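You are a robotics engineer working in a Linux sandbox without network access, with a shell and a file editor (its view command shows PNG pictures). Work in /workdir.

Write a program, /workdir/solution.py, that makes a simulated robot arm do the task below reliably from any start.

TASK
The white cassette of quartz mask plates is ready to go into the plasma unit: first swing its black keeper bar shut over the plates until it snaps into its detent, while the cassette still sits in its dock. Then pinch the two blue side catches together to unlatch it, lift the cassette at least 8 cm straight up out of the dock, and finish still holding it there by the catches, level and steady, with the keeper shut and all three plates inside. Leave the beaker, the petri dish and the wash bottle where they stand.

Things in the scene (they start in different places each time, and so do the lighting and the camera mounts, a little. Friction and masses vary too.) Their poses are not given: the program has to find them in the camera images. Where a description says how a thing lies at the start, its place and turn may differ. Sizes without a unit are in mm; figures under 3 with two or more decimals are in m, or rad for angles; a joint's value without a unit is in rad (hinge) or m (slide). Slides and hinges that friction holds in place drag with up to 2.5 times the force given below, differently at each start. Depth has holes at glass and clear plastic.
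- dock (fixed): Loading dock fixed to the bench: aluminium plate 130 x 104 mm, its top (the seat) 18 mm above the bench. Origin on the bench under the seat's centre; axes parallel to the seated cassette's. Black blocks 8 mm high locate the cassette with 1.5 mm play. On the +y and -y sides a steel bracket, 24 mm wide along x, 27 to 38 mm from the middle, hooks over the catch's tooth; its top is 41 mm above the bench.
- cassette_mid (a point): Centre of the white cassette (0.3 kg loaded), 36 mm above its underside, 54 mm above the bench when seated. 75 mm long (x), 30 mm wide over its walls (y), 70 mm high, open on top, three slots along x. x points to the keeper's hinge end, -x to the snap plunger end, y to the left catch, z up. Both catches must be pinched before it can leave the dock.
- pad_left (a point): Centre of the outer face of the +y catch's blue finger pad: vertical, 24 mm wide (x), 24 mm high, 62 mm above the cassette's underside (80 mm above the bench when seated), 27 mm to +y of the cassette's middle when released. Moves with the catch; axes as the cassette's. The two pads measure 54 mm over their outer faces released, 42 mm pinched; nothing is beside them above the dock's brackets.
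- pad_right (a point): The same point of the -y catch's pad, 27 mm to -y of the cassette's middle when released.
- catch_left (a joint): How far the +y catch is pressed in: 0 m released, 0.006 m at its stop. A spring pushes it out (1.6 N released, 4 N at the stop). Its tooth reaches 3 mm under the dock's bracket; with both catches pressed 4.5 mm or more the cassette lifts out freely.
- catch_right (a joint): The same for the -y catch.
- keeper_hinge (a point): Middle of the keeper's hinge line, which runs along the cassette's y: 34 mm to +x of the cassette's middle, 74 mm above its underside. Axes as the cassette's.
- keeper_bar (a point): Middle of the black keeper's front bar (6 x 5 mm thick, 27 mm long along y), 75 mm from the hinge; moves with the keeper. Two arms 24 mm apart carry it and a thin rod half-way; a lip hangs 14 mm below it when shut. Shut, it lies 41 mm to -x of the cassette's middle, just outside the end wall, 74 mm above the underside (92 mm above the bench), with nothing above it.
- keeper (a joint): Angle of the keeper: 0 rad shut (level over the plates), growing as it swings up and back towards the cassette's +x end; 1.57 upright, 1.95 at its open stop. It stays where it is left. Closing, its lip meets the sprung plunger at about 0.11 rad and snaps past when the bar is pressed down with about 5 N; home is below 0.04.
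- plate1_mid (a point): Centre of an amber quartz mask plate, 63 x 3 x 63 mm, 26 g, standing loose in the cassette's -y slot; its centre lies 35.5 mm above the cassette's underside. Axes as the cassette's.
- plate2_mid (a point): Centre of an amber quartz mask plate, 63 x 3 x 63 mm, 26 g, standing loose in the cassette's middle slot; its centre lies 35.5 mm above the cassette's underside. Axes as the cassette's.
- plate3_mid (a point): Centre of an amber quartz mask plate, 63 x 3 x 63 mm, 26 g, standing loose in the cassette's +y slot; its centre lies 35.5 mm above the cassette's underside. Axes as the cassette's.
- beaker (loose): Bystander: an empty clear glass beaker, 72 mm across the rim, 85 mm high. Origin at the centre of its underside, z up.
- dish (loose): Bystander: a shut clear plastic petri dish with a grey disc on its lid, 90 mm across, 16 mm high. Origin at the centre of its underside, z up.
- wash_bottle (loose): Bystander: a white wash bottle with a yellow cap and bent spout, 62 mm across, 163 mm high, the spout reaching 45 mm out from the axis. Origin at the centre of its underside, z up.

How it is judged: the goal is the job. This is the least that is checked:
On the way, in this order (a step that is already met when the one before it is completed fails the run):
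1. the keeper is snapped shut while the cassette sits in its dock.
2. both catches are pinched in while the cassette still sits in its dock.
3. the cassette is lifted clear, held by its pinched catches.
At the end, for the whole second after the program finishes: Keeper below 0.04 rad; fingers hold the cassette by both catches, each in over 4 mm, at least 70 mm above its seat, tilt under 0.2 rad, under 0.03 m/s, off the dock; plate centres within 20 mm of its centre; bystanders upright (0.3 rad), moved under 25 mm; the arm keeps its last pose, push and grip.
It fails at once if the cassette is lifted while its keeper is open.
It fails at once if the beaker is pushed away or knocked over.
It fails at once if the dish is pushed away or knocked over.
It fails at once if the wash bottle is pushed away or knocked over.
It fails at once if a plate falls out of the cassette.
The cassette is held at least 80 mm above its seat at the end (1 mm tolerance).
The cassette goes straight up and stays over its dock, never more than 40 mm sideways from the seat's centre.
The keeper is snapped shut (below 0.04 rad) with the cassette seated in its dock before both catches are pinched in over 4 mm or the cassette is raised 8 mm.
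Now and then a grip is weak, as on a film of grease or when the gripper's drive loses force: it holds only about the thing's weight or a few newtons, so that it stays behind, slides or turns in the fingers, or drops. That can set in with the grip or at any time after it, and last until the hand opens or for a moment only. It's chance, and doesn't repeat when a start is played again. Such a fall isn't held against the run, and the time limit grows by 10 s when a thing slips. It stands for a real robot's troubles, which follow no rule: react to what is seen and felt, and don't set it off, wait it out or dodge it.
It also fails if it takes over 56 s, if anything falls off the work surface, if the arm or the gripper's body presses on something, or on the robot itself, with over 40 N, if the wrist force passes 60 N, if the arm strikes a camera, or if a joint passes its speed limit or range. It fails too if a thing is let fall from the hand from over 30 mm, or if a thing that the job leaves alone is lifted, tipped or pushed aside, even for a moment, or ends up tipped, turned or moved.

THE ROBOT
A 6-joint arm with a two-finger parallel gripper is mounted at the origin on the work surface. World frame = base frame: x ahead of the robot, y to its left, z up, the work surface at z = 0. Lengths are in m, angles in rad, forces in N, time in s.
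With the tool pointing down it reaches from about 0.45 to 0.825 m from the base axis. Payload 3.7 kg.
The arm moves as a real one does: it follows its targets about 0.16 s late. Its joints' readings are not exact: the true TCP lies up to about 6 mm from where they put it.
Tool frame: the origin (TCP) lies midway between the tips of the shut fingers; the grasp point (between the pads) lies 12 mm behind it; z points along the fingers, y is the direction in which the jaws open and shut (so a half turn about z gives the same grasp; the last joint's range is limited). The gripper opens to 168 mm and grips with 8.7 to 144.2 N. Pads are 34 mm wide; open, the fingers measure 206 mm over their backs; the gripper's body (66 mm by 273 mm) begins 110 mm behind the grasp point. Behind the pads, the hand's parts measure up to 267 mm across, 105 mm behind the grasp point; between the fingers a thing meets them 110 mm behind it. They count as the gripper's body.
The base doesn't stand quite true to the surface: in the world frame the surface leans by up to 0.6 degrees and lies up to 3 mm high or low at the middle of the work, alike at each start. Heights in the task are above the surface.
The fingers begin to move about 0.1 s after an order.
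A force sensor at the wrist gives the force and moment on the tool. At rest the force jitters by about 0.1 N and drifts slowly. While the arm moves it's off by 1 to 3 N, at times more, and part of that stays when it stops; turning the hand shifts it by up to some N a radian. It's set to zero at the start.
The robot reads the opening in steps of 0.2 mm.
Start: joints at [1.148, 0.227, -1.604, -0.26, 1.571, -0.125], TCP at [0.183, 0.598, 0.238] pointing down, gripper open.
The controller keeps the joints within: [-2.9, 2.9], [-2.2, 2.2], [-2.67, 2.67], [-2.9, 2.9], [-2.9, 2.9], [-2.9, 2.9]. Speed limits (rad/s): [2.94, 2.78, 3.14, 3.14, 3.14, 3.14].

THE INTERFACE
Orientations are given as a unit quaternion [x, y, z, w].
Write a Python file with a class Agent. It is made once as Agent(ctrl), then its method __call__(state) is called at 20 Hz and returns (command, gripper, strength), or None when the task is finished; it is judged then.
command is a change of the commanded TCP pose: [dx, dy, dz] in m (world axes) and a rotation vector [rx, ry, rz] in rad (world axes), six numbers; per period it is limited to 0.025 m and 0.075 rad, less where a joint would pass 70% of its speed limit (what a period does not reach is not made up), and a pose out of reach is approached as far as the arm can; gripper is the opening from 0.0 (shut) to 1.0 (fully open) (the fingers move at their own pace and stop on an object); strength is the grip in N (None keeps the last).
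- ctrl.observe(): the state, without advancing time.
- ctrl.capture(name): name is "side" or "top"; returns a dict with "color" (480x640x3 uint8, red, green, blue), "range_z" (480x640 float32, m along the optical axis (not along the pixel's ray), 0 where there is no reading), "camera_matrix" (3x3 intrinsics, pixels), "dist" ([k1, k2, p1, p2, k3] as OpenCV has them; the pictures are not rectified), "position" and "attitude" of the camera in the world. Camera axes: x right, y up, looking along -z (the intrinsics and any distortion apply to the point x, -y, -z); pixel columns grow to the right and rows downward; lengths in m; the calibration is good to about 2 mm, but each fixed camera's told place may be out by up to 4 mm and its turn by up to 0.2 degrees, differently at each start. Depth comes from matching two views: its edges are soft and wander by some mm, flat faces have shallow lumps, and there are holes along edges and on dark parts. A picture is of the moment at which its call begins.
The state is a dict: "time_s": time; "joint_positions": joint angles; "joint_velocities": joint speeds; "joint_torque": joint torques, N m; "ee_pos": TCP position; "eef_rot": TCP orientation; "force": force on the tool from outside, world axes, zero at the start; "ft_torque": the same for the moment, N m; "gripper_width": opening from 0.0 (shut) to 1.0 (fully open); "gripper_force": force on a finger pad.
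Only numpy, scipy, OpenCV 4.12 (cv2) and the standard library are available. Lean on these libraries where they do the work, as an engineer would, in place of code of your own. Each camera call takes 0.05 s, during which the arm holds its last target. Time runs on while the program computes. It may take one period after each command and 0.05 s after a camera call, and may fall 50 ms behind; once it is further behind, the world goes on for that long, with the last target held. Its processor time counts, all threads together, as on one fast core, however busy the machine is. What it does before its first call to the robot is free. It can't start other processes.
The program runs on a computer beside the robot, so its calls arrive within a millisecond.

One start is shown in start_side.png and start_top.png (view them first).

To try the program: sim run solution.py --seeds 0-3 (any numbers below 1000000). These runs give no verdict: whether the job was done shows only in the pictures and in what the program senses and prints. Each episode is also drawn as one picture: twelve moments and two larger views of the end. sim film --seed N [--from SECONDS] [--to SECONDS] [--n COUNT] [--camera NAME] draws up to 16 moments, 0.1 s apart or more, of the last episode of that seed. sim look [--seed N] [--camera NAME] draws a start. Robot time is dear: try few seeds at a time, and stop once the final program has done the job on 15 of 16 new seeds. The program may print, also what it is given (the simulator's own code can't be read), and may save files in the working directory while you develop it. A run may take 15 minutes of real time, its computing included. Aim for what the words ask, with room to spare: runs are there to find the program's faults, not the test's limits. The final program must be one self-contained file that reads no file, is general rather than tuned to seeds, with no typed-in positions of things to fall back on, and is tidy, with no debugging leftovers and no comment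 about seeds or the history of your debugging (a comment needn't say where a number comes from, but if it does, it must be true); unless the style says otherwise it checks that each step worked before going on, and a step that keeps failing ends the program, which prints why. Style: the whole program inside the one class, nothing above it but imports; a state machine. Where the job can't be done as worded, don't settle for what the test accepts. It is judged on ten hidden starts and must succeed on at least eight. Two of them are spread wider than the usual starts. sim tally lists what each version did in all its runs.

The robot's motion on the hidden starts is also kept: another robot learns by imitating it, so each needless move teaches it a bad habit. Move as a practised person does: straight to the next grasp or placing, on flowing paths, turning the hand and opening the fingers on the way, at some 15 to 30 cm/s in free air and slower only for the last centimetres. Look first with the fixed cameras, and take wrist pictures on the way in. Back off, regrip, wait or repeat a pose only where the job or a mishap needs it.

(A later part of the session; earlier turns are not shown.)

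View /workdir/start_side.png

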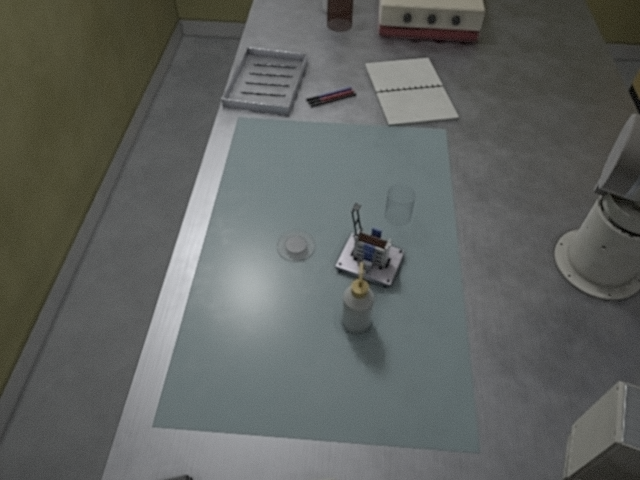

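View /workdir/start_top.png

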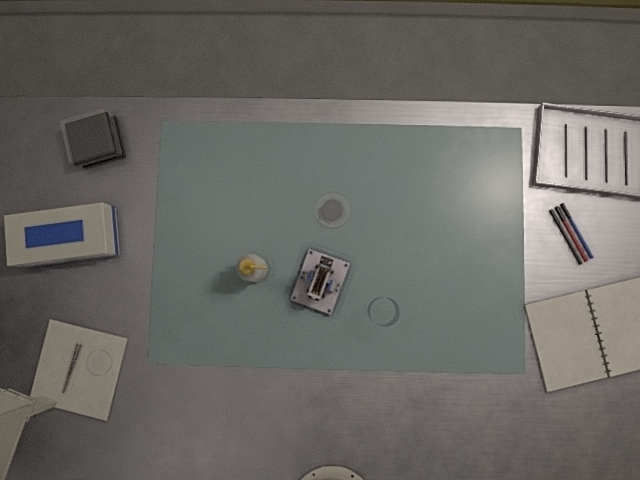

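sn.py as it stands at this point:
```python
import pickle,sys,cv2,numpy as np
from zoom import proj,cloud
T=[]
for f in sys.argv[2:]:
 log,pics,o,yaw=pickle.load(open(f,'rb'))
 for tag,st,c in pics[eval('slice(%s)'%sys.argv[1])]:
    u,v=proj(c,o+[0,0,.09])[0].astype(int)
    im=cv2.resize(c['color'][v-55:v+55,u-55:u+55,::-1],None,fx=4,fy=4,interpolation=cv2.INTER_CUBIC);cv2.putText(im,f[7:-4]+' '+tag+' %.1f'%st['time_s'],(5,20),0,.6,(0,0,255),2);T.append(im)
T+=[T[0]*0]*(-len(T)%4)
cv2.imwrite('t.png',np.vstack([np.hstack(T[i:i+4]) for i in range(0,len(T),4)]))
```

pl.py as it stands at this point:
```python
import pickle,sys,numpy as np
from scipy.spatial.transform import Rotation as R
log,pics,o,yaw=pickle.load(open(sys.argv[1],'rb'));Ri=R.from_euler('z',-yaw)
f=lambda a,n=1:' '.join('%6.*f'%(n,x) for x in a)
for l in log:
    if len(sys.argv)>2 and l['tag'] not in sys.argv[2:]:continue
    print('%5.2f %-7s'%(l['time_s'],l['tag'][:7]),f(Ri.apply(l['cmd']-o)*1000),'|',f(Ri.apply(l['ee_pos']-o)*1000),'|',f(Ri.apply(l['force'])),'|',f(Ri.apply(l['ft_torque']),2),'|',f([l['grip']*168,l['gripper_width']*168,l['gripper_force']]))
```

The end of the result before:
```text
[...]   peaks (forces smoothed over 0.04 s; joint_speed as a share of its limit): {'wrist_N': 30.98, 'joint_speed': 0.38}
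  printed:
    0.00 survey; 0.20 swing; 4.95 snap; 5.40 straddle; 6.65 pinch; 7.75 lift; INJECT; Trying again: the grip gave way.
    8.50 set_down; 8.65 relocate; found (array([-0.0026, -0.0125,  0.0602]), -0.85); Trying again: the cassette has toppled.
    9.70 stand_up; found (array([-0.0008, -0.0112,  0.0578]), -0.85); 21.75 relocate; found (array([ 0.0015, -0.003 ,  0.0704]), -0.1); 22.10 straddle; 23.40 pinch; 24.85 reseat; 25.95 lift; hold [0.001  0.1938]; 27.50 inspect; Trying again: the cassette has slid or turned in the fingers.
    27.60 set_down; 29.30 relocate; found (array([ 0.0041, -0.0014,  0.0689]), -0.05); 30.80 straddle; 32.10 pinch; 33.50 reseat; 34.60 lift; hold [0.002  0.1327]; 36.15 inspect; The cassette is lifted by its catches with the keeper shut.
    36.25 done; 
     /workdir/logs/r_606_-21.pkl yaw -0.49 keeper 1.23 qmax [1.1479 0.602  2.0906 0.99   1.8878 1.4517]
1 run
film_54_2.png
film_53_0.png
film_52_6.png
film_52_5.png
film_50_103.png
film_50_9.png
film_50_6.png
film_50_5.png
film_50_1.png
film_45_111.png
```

```bash
cd /workdir; python sn.py 2,6 logs/r_572_70.pkl logs/r_524_49.pkl logs/r_606_-21.pkl;  python pl.py logs/r_524_49.pkl pinch | sed -n 23,84p | cut -c1-140 | awk 'NR%2'; echo;  python pl.py logs/r_467_-9.pkl pinch reseat lift| sed -n 40,90p | cut -c1-140; echo; python pl.py logs/r_572_70.pkl pinch reseat lift| tail -n 72 | head -n 50| cut -c1-140
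```

View /workdir/t.png

View /workdir/pics/film_52_5.png

```text
11.73 pinch      3.6    5.0   77.0 |    3.3    6.4   81.8 |    1.6   -1.9   -0.7 |  -0.10  -0.04   0.08 |   90.0   91.9    0.0
11.83 pinch      3.6    3.0   77.0 |    3.0    6.4   78.1 |    1.7   -2.6   -0.8 |  -0.11  -0.06   0.10 |   86.0   91.9    0.0
11.93 pinch      3.6    1.0   77.0 |    3.3    5.9   77.5 |    1.7   -2.4    0.4 |  -0.06  -0.07   0.10 |   82.0   88.9    0.0
12.03 pinch      3.6    0.1   77.0 |    3.6    4.1   77.5 |    1.1   -2.1    0.1 |  -0.09  -0.06   0.09 |   78.0   85.2    0.0
12.13 pinch      3.6    0.1   77.0 |    3.7    1.9   77.6 |    1.6   -3.0   -0.0 |  -0.14  -0.05   0.10 |   74.0   81.2    0.0
12.23 pinch      3.6    0.1   77.0 |    3.9    0.8   77.8 |    1.4   -2.8    0.1 |  -0.14  -0.04   0.09 |   70.0   77.1    0.0
12.33 pinch      3.6    0.1   77.0 |    3.9    0.7   77.8 |    1.5   -1.7    1.0 |   0.16  -0.06   0.11 |   66.0   73.1    0.4
12.43 pinch      3.6    0.1   77.0 |    3.9    0.8   77.8 |    1.5   -2.4    0.6 |   0.02  -0.06   0.10 |   62.0   69.2    0.3
12.53 pinch      3.6    0.1   77.0 |    3.9    0.7   77.8 |    1.5   -2.6    0.8 |   0.01  -0.05   0.11 |   58.0   65.2    0.3
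12.63 pinch      3.6    0.2   77.0 |    3.9    1.0   77.8 |    2.3   -0.3    2.9 |   0.68  -0.21   0.12 |   54.0   61.1    1.3
12.73 pinch      3.6    0.6   77.0 |    3.9    1.1   77.9 |    2.4    0.7    3.8 |   0.98  -0.30   0.13 |   50.0   57.1    1.9
12.83 pinch      3.6    0.6   77.0 |    3.9    1.0   77.9 |    1.8   -0.6    4.4 |   0.57  -0.15   0.12 |   46.0   53.2    4.0
12.93 pinch      3.6    1.4   77.0 |    3.9    1.4   77.9 |    2.9    3.6    4.9 |   1.80  -0.43   0.10 |   42.0   49.4    9.1
13.03 pinch      3.6    2.6   77.0 |    3.8    1.8   77.9 |    2.6    2.9    3.1 |   1.65  -0.42   0.08 |   38.0   49.1    9.0
13.13 pinch      3.6    3.7   77.0 |    3.6    2.4   77.9 |    3.4    2.5    2.0 |   1.46  -0.53   0.08 |   34.0   48.3    9.0
13.23 pinch      3.6    4.5   77.0 |    3.4    3.4   77.8 |    3.4    1.7    1.6 |   1.22  -0.50   0.09 |   34.0   47.4    9.0
13.33 pinch      3.6    5.1   77.0 |    3.5    4.2   77.6 |    3.0    0.7    1.1 |   1.04  -0.39   0.08 |   34.0   46.8    9.0
13.43 pinch      3.6    5.6   77.0 |    3.5    4.9   77.5 |    2.3    0.5    1.2 |   0.96  -0.30   0.09 |   34.0   46.1    8.9
13.53 pinch      3.6    5.7   77.0 |    3.5    5.2   77.4 |    2.4   -0.3    1.1 |   0.58  -0.25   0.09 |   34.0   46.1    9.0
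13.63 pinch      3.6    5.7   77.0 |    3.6    5.4   77.4 |    2.2   -1.6    1.1 |   0.29  -0.20   0.10 |   34.0   46.1    9.0
13.73 pinch      3.6    5.7   77.0 |    3.6    5.6   77.4 |    2.2   -2.1    0.6 |   0.15  -0.19   0.10 |   34.0   46.1    9.0
13.83 pinch      3.6    5.7   77.0 |    3.6    5.6   77.4 |    1.9   -2.4    0.6 |   0.07  -0.16   0.09 |   34.0   46.1    9.0
13.93 pinch      3.6    5.7   77.0 |    3.6    5.6   77.4 |    2.0   -2.5    0.4 |   0.03  -0.14   0.11 |   34.0   46.1    9.0
14.03 pinch      3.6    5.7   77.0 |    3.6    5.7   77.4 |    1.8   -2.5    0.3 |  -0.02  -0.13   0.11 |   34.0   46.1    9.0
14.13 pinch      3.6    5.7   77.0 |    3.6    5.7   77.4 |    1.7   -2.7    0.1 |  -0.04  -0.11   0.10 |   34.0   46.1    9.0
14.23 pinch      3.6    5.7   77.0 |    3.6    5.7   77.4 |    1.8   -2.8   -0.1 |  -0.10  -0.10   0.11 |   34.0   46.1    9.0
14.33 pinch      3.6    5.7   77.0 |    3.6    5.8   77.4 |    1.8   -3.0   -0.2 |  -0.19  -0.10   0.10 |   34.0   46.1    9.0
14.43 pinch      3.6    5.7   77.0 |    3.6    5.9   77.5 |    1.9   -3.0   -0.3 |  -0.25  -0.09   0.11 |   34.0   46.1    9.0
14.53 pinch      3.6    5.7   77.0 |    3.6    5.9   77.5 |    1.7   -3.3   -0.2 |  -0.27  -0.08   0.11 |   34.0   46.1    9.0
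14.63 pinch      3.6    5.7   77.0 |    3.6    6.0   77.5 |    1.8   -3.2   -0.3 |  -0.30  -0.07   0.11 |   34.0   46.1    9.0
17.43 pinch      3.6    3.0   77.0 |    3.3    4.4   81.7 |    1.4   -2.1   -0.9 |  -0.11  -0.04   0.09 |   90.0   91.9    0.0

12.19 pinch      0.2    2.0   77.0 |    0.1    2.4   77.6 |    5.6   -3.0   -0.4 |  -0.13  -0.21  -0.06 |   62.0   69.2    0.0
12.24 pinch      0.2    2.0   77.0 |    0.1    2.4   77.6 |    5.6   -2.9   -0.4 |  -0.12  -0.22  -0.06 |   60.0   67.1    0.0
12.29 pinch      0.2    2.0   77.0 |    0.1    2.4   77.5 |    5.5   -3.1   -0.3 |  -0.13  -0.21  -0.06 |   58.0   65.2    0.0
12.34 pinch      0.2    2.0   77.0 |    0.1    2.4   77.5 |    5.6   -3.0   -0.3 |  -0.14  -0.21  -0.06 |   56.0   63.2    0.0
12.39 pinch      0.2    2.0   77.0 |    0.1    2.4   77.5 |    5.6   -2.9   -0.2 |  -0.13  -0.21  -0.05 |   54.0   61.1    0.0
12.44 pinch      0.2    2.0   77.0 |    0.1    2.4   77.5 |    5.2   -2.8   -0.1 |  -0.16  -0.20  -0.05 |   52.0   59.2    0.1
12.49 pinch      0.2    2.0   77.0 |    0.2    2.3   77.5 |    5.4   -4.3    0.6 |  -0.49  -0.16  -0.06 |   50.0   57.1    0.5
12.54 pinch      0.2    2.0   77.0 |    0.3    2.2   77.6 |    5.8   -4.8    1.2 |  -0.67  -0.27  -0.04 |   48.0   55.1    0.9
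12.59 pinch      0.2    2.0   77.0 |    0.4    2.2   77.7 |    5.8   -4.9    1.7 |  -0.72  -0.32  -0.02 |   46.0   53.2    1.1
12.64 pinch      0.2    2.0   77.0 |    0.4    2.2   77.7 |    5.5   -3.4    1.0 |  -0.25  -0.24  -0.02 |   44.0   51.1    2.2
12.69 pinch      0.2    2.0   77.0 |    0.4    2.2   77.7 |    5.5   -3.6    1.4 |  -0.25  -0.25  -0.02 |   42.0   49.3    2.5
12.74 pinch      0.2    2.0   77.0 |    0.4    2.2   77.7 |    5.7   -3.5    2.1 |  -0.25  -0.25  -0.02 |   40.0   47.2    2.9
12.79 pinch      0.2    2.0   77.0 |    0.4    2.3   77.7 |    5.5   -3.2    1.8 |  -0.26  -0.23  -0.03 |   38.0   45.3    3.3
12.84 pinch      0.2    2.0   77.0 |    0.4    2.3   77.7 |    5.7   -3.3    2.3 |  -0.27  -0.25  -0.03 |   36.0   43.2    3.8
12.89 pinch      0.2    1.4   77.0 |    0.6    2.1   77.8 |    2.4   -9.7    8.8 |  -2.14   0.72   0.03 |   34.0   41.4    7.3
12.94 pinch      0.2    0.8   77.0 |    0.7    2.0   77.8 |    1.8   -8.9    9.5 |  -1.87   0.89   0.05 |   34.0   40.8    9.1
12.99 pinch      0.2    0.2   77.0 |    0.7    2.0   77.8 |    1.8   -8.7    9.8 |  -1.85   0.92   0.05 |   34.0   40.8    9.1
13.04 pinch      0.2   -0.3   77.0 |    0.7    1.9   77.8 |    1.4   -8.0    9.4 |  -1.69   0.98   0.05 |   34.0   40.8    9.1
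13.09 reseat     0.2   -0.3   76.7 |    0.9    1.8   77.9 |    2.4   -6.0    6.6 |  -1.02   0.62   0.06 |   34.0   40.8    9.0
13.14 reseat     0.2   -0.3   76.1 |    0.9    1.7   77.9 |    3.9   -4.7    4.0 |  -0.58   0.31   0.06 |   34.0   40.6    9.0
13.19 reseat     0.2   -0.3   75.2 |    0.9    1.5   77.9 |    4.5   -3.6    3.5 |  -0.27   0.04   0.04 |   34.0   40.6    9.0
13.24 reseat     0.2   -0.3   74.0 |    0.9    1.3   77.8 |    4.4   -3.4    4.5 |  -0.07   0.03   0.02 |   34.0   40.6    9.0
13.29 reseat     0.2   -0.3   72.5 |    1.0    1.3   77.8 |    3.3   -3.6    5.7 |  -0.10   0.35   0.01 |   34.0   40.6    9.0
13.34 reseat     0.2   -0.3   71.0 |    1.2    1.2   77.7 |    1.9   -5.6   10.1 |  -0.71   0.68  -0.00 |   34.0   40.8    9.0
13.39 reseat     0.2   -0.3   69.5 |    1.7    1.2   77.5 |    1.4   -6.4   16.0 |  -1.14   0.97   0.02 |   34.0   41.0    8.8
13.44 reseat     0.2   -0.3   68.0 |    2.2    1.3   76.8 |    0.9   -6.8   15.8 |  -1.26   0.82   0.05 |   34.0   41.0    9.0
13.49 reseat     0.2   -0.3   66.8 |    2.4    1.3   75.7 |    2.7   -6.6   15.9 |  -1.15   0.33   0.06 |   34.0   41.2    9.1
13.54 reseat     0.2   -0.3   65.9 |    2.6    1.2   74.4 |    3.9   -6.0   15.8 |  -1.10   0.07   0.06 |   34.0   41.2    9.1
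13.59 reseat     0.2   -0.3   65.3 |    2.7    1.2   72.9 |    5.4   -6.0   15.7 |  -1.03  -0.15   0.07 |   34.0   41.2    9.1
13.64 reseat     0.2   -0.3   65.0 |    2.7    1.2   71.5 |    5.8   -6.3   15.3 |  -0.96  -0.29   0.06 |   34.0   41.2    9.1
13.69 reseat     0.2   -0.3   65.0 |    2.7    1.2   70.2 |    5.9   -5.0   15.9 |  -0.83  -0.35   0.08 |   34.0   41.4    9.1
13.74 reseat     0.2   -0.3   65.0 |    2.6    1.2   69.2 |    6.3   -4.9   15.6 |  -0.74  -0.41   0.07 |   34.0   41.4    9.0
13.79 reseat     0.2   -0.3   65.0 |    2.6    1.2   68.6 |    6.0   -4.9   15.6 |  -0.68  -0.40   0.08 |   34.0   41.4    9.0
13.84 reseat     0.2   -0.3   65.0 |    2.6    1.2   68.2 |    5.8   -4.9   15.7 |  -0.70  -0.32   0.08 |   34.0   41.4    9.0
13.89 reseat     0.2   -0.3   65.0 |    2.6    1.2   68.0 |    5.4   -4.4   15.3 |  -0.63  -0.25   0.07 |   34.0   41.4    9.0
13.94 reseat     0.2   -0.3   65.0 |    2.6    1.2   68.0 |    4.3   -5.3   16.5 |  -0.83   0.01   0.07 |   34.0   41.4    9.1
13.99 reseat     0.2   -0.3   65.0 |    2.6    1.2   68.0 |    4.4   -5.3   16.6 |  -0.85   0.02   0.08 |   34.0   41.4    9.0
14.04 reseat     0.2   -0.3   65.0 |    2.6    1.2   68.0 |    4.2   -5.2   16.4 |  -0.87   0.03   0.08 |   34.0   41.4    9.1
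14.09 reseat     0.2   -0.3   65.0 |    2.6    1.2   68.0 |    4.3   -5.4   16.2 |  -0.88   0.04   0.07 |   34.0   41.4    9.1
14.14 reseat     0.2   -0.3   65.0 |    2.6    1.2   68.0 |    4.3   -5.3   16.1 |  -0.88   0.04   0.08 |   34.0   41.4    9.1
14.19 lift       0.2   -0.3   65.0 |    2.6    1.2   68.0 |    4.3   -5.5   16.4 |  -0.89   0.05   0.07 |   34.0   41.4    9.1
14.24 lift       0.2   -0.3   65.0 |    3.0    1.2   68.3 |   -3.0   -8.8   29.4 |  -2.01   2.18   0.18 |   34.0   39.3   25.2
14.29 lift       0.2   -0.3   65.5 |    3.0    1.2   68.3 |   -3.2   -8.7   29.5 |  -2.00   2.14   0.18 |   34.0   39.3   25.3
14.34 lift       0.2   -0.3   66.5 |    3.0    1.2   68.3 |   -3.2   -9.1   29.5 |  -2.00   2.13   0.18 |   34.0   39.3   25.3
14.39 lift       0.2   -0.3   68.0 |    3.0    1.2   68.3 |   -3.2   -8.9   29.4 |  -2.00   2.12   0.18 |   34.0   39.3   25.3
14.44 lift       0.2   -0.3   70.0 |    2.9    1.2   68.3 |   -0.3   -7.3   27.2 |  -1.51   1.35   0.19 |   34.0   39.3   25.3
14.49 lift       0.2   -0.3   72.5 |    2.5    1.0   68.4 |    7.3   -4.8   16.4 |  -0.68  -0.80   0.10 |   34.0   39.1   25.2
14.54 lift       0.2   -0.3   75.0 |    1.7    0.7   68.5 |    7.6   -2.8    6.0 |  -0.00  -0.88  -0.05 |   34.0   38.9   25.1
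14.59 lift       0.2   -0.3   77.5 |    0.3    0.3   68.6 |    5.6   -2.9   -2.5 |  -0.10  -0.40  -0.06 |   34.0   38.7   25.0
14.64 lift       0.2   -0.3   80.0 |   -0.7   -0.1   69.5 |    9.9   -3.7   -6.2 |  -0.15  -1.81  -0.00 |   34.0   38.7   24.9
14.69 lift       0.2   -0.3   83.5 |   -0.8   -0.2   71.7 |    9.5   -3.2   -5.4 |  -0.16  -1.73  -0.00 |   34.0   38.7   24.9

24.12 pinch     -0.6   -2.0   77.0 |   -0.3   -1.5   77.9 |    2.4   -1.1   -0.1 |  -0.10  -0.15  -0.05 |   70.0   77.1    0.0
24.18 pinch     -0.6   -2.0   77.0 |   -0.3   -1.5   77.9 |    2.1   -1.0    0.2 |  -0.09  -0.16  -0.05 |   68.0   75.2    0.0
24.23 pinch     -0.6   -2.0   77.0 |   -0.3   -1.5   77.9 |    2.3   -1.1   -0.1 |  -0.09  -0.16  -0.07 |   66.0   73.1    0.0
24.27 pinch     -0.6   -2.0   77.0 |   -0.3   -1.5   77.9 |    2.2   -1.2    0.0 |  -0.11  -0.17  -0.05 |   64.0   71.1    0.0
24.32 pinch     -0.6   -2.0   77.0 |   -0.3   -1.5   77.8 |    2.4   -0.9   -0.0 |  -0.10  -0.16  -0.06 |   62.0   69.2    0.0
24.38 pinch     -0.6   -2.0   77.0 |   -0.4   -1.6   77.8 |    2.2   -1.1   -0.2 |  -0.09  -0.16  -0.06 |   60.0   67.1    0.0
24.43 pinch     -0.6   -2.0   77.0 |   -0.4   -1.6   77.8 |    2.3   -0.9    0.1 |  -0.10  -0.16  -0.05 |   58.0   65.2    0.0
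24.48 pinch     -0.6   -2.0   77.0 |   -0.4   -1.6   77.8 |    2.4   -1.2   -0.1 |  -0.09  -0.16  -0.05 |   56.0   63.2    0.0
24.52 pinch     -0.6   -2.0   77.0 |   -0.4   -1.6   77.8 |    2.3   -1.0    0.1 |  -0.08  -0.16  -0.05 |   54.0   61.1    0.0
24.57 pinch     -0.6   -2.0   77.0 |   -0.4   -1.6   77.7 |    2.2   -1.1   -0.0 |  -0.09  -0.16  -0.06 |   52.0   59.2    0.0
24.62 pinch     -0.6   -2.0   77.0 |   -0.4   -1.6   77.7 |    2.7   -1.5   -0.1 |  -0.09  -0.21  -0.05 |   50.0   57.1    0.2
24.68 pinch     -0.6   -2.0   77.0 |   -0.4   -1.5   77.7 |    2.3   -0.1   -0.2 |   0.13  -0.15  -0.05 |   48.0   55.1    0.3
24.73 pinch     -0.6   -2.0   77.0 |   -0.4   -1.6   77.6 |    1.9   -1.4   -0.3 |  -0.23  -0.01  -0.07 |   46.0   53.2    1.9
24.77 pinch     -0.6   -2.0   77.0 |   -0.5   -1.6   77.5 |    2.6   -1.2   -0.4 |  -0.24  -0.15  -0.06 |   44.0   51.1    2.3
24.82 pinch     -0.6   -2.0   77.0 |   -0.5   -1.6   77.5 |    2.5   -1.1   -0.5 |  -0.24  -0.16  -0.06 |   42.0   49.3    2.7
24.88 pinch     -0.6   -2.0   77.0 |   -0.5   -1.6   77.5 |    2.7   -1.0   -0.6 |  -0.22  -0.15  -0.06 |   40.0   47.2    3.1
24.93 pinch     -0.6   -2.0   77.0 |   -0.5   -1.6   77.5 |    2.5   -1.0   -1.5 |  -0.21  -0.15  -0.05 |   38.0   45.3    3.5
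24.98 pinch     -0.6   -2.0   77.0 |   -0.5   -1.6   77.5 |    2.5   -1.3   -1.7 |  -0.19  -0.16  -0.06 |   36.0   43.2    3.9
25.02 reseat    -0.6   -2.0   76.7 |   -0.5   -1.6   77.4 |    2.6   -1.0   -1.8 |  -0.11  -0.19  -0.06 |   34.0   41.2    7.3
25.07 reseat    -0.6   -2.0   76.1 |   -0.6   -1.6   77.4 |    2.9   -1.1   -1.3 |  -0.18  -0.20  -0.08 |   34.0   41.0    9.1
25.12 reseat    -0.6   -2.0   75.2 |   -0.6   -1.6   77.4 |    2.8   -0.8   -0.6 |  -0.11  -0.20  -0.07 |   34.0   41.0    9.0
25.18 reseat    -0.6   -2.0   74.0 |   -0.5   -1.6   77.3 |    2.6   -1.0    0.2 |  -0.19  -0.09  -0.08 |   34.0   41.0    9.0
25.23 reseat    -0.6   -2.0   72.5 |   -0.3   -1.6   77.2 |    1.4   -1.0    3.7 |  -0.28   0.22  -0.08 |   34.0   41.0    9.0
25.27 reseat    -0.6   -2.0   71.0 |    0.1   -1.5   77.1 |    1.0   -0.6    8.6 |  -0.22   0.25  -0.08 |   34.0   41.0    9.0
25.32 reseat    -0.6   -2.0   69.5 |    0.7   -1.3   76.8 |    1.3    1.1    9.4 |   0.20   0.13  -0.06 |   34.0   41.0    8.9
25.38 reseat    -0.6   -2.0   68.0 |    1.1   -1.1   76.1 |    2.3    2.5   10.3 |   0.46  -0.08  -0.07 |   34.0   41.2    8.9
25.43 reseat    -0.6   -2.0   66.8 |    1.3   -0.9   75.1 |    2.5    2.6   10.8 |   0.56  -0.18  -0.06 |   34.0   41.5    8.9
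25.48 reseat    -0.6   -2.0   65.9 |    1.3   -0.8   73.7 |    2.7    3.2   10.9 |   0.74  -0.21  -0.04 |   34.0   41.9    8.8
25.52 reseat    -0.6   -2.0   65.3 |    1.3   -0.6   72.2 |    2.6    4.3   11.0 |   0.96  -0.22  -0.06 |   34.0   42.5    8.7
25.57 reseat    -0.6   -2.0   65.0 |    1.2   -0.6   70.7 |    2.8    1.7   10.6 |   0.46  -0.19  -0.06 |   34.0   42.9    8.8
25.62 reseat    -0.6   -2.0   65.0 |    1.1   -0.4   69.5 |    1.4    5.3   15.9 |   1.42  -0.05  -0.02 |   34.0   43.4    9.3
25.68 reseat    -0.6   -2.0   65.0 |    1.4   -0.1   68.9 |    2.0    4.1   17.3 |   0.97  -0.01  -0.05 |   34.0   43.6    9.8
25.73 reseat    -0.6   -2.0   65.0 |    1.6    0.0   68.5 |    1.6    4.4   16.9 |   0.91   0.07  -0.08 |   34.0   43.6    9.7
25.77 reseat    -0.6   -2.0   65.0 |    1.6    0.1   68.2 |    1.1    4.7   17.9 |   1.29   0.11  -0.05 |   34.0   43.8    9.6
25.82 reseat    -0.6   -2.0   65.0 |    1.7    0.1   68.2 |    0.6    4.9   17.3 |   1.30   0.26  -0.06 |   34.0   43.8    9.5
25.88 reseat    -0.6   -2.0   65.0 |    1.7    0.1   68.1 |    0.3    4.9   17.7 |   1.30   0.33  -0.06 |   34.0   43.8    9.5
25.93 reseat    -0.6   -2.0   65.0 |    1.7    0.1   68.1 |    0.1    5.2   17.5 |   1.28   0.35  -0.06 |   34.0   43.8    9.5
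25.98 reseat    -0.6   -2.0   65.0 |    1.7    0.1   68.2 |    0.1    4.6   17.5 |   1.28   0.35  -0.06 |   34.0   43.8    9.5
26.02 reseat    -0.6   -2.0   65.0 |    1.7    0.1   68.2 |    0.0    4.7   17.5 |   1.27   0.35  -0.07 |   34.0   43.8    9.5
26.07 reseat    -0.6   -2.0   65.0 |    1.7    0.1   68.2 |   -0.1    5.0   17.5 |   1.26   0.36  -0.07 |   34.0   43.8    9.5
26.12 lift      -0.6   -2.0   65.0 |    1.7    0.1   68.2 |   -0.1    4.8   17.3 |   1.25   0.37  -0.06 |   34.0   43.8    9.5
26.18 lift      -0.6   -2.0   65.0 |    1.9    0.1   68.2 |    3.6    3.7   15.8 |   1.01  -0.65  -0.07 |   34.0   41.5   24.2
26.23 lift      -0.6   -2.0   65.5 |    1.9   -0.0   68.2 |    3.1    3.4   15.5 |   0.82  -0.48  -0.06 |   34.0   41.5   24.0
26.27 lift      -0.6   -2.0   66.5 |    1.9   -0.0   68.2 |    3.0    3.5   15.8 |   0.83  -0.48  -0.05 |   34.0   41.5   24.1
26.32 lift      -0.6   -2.0   68.0 |    1.9   -0.0   68.2 |    3.1    3.4   15.7 |   0.82  -0.51  -0.05 |   34.0   41.5   24.0
26.38 lift      -0.6   -2.0   70.0 |    1.9   -0.0   68.2 |    3.6    3.7   15.8 |   0.87  -0.66  -0.04 |   34.0   41.5   24.1
26.43 lift      -0.6   -2.0   72.5 |    1.6   -0.1   68.3 |    6.5    4.0   14.2 |   0.95  -1.38   0.02 |   34.0   41.5   24.0
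26.48 lift      -0.6   -2.0   75.0 |    0.9   -0.3   68.4 |    5.1    3.8    9.1 |   1.03  -1.03   0.01 |   34.0   41.5   23.5
26.52 lift      -0.6   -2.0   77.5 |   -0.2   -0.6   68.7 |    4.6    3.8    2.5 |   1.09  -0.67  -0.02 |   34.0   41.4   22.8
26.57 lift      -0.6   -2.0   80.0 |   -1.4   -0.9   69.4 |    3.3    2.2   -3.1 |   0.67  -0.37  -0.04 |   34.0   41.0   23.4
```

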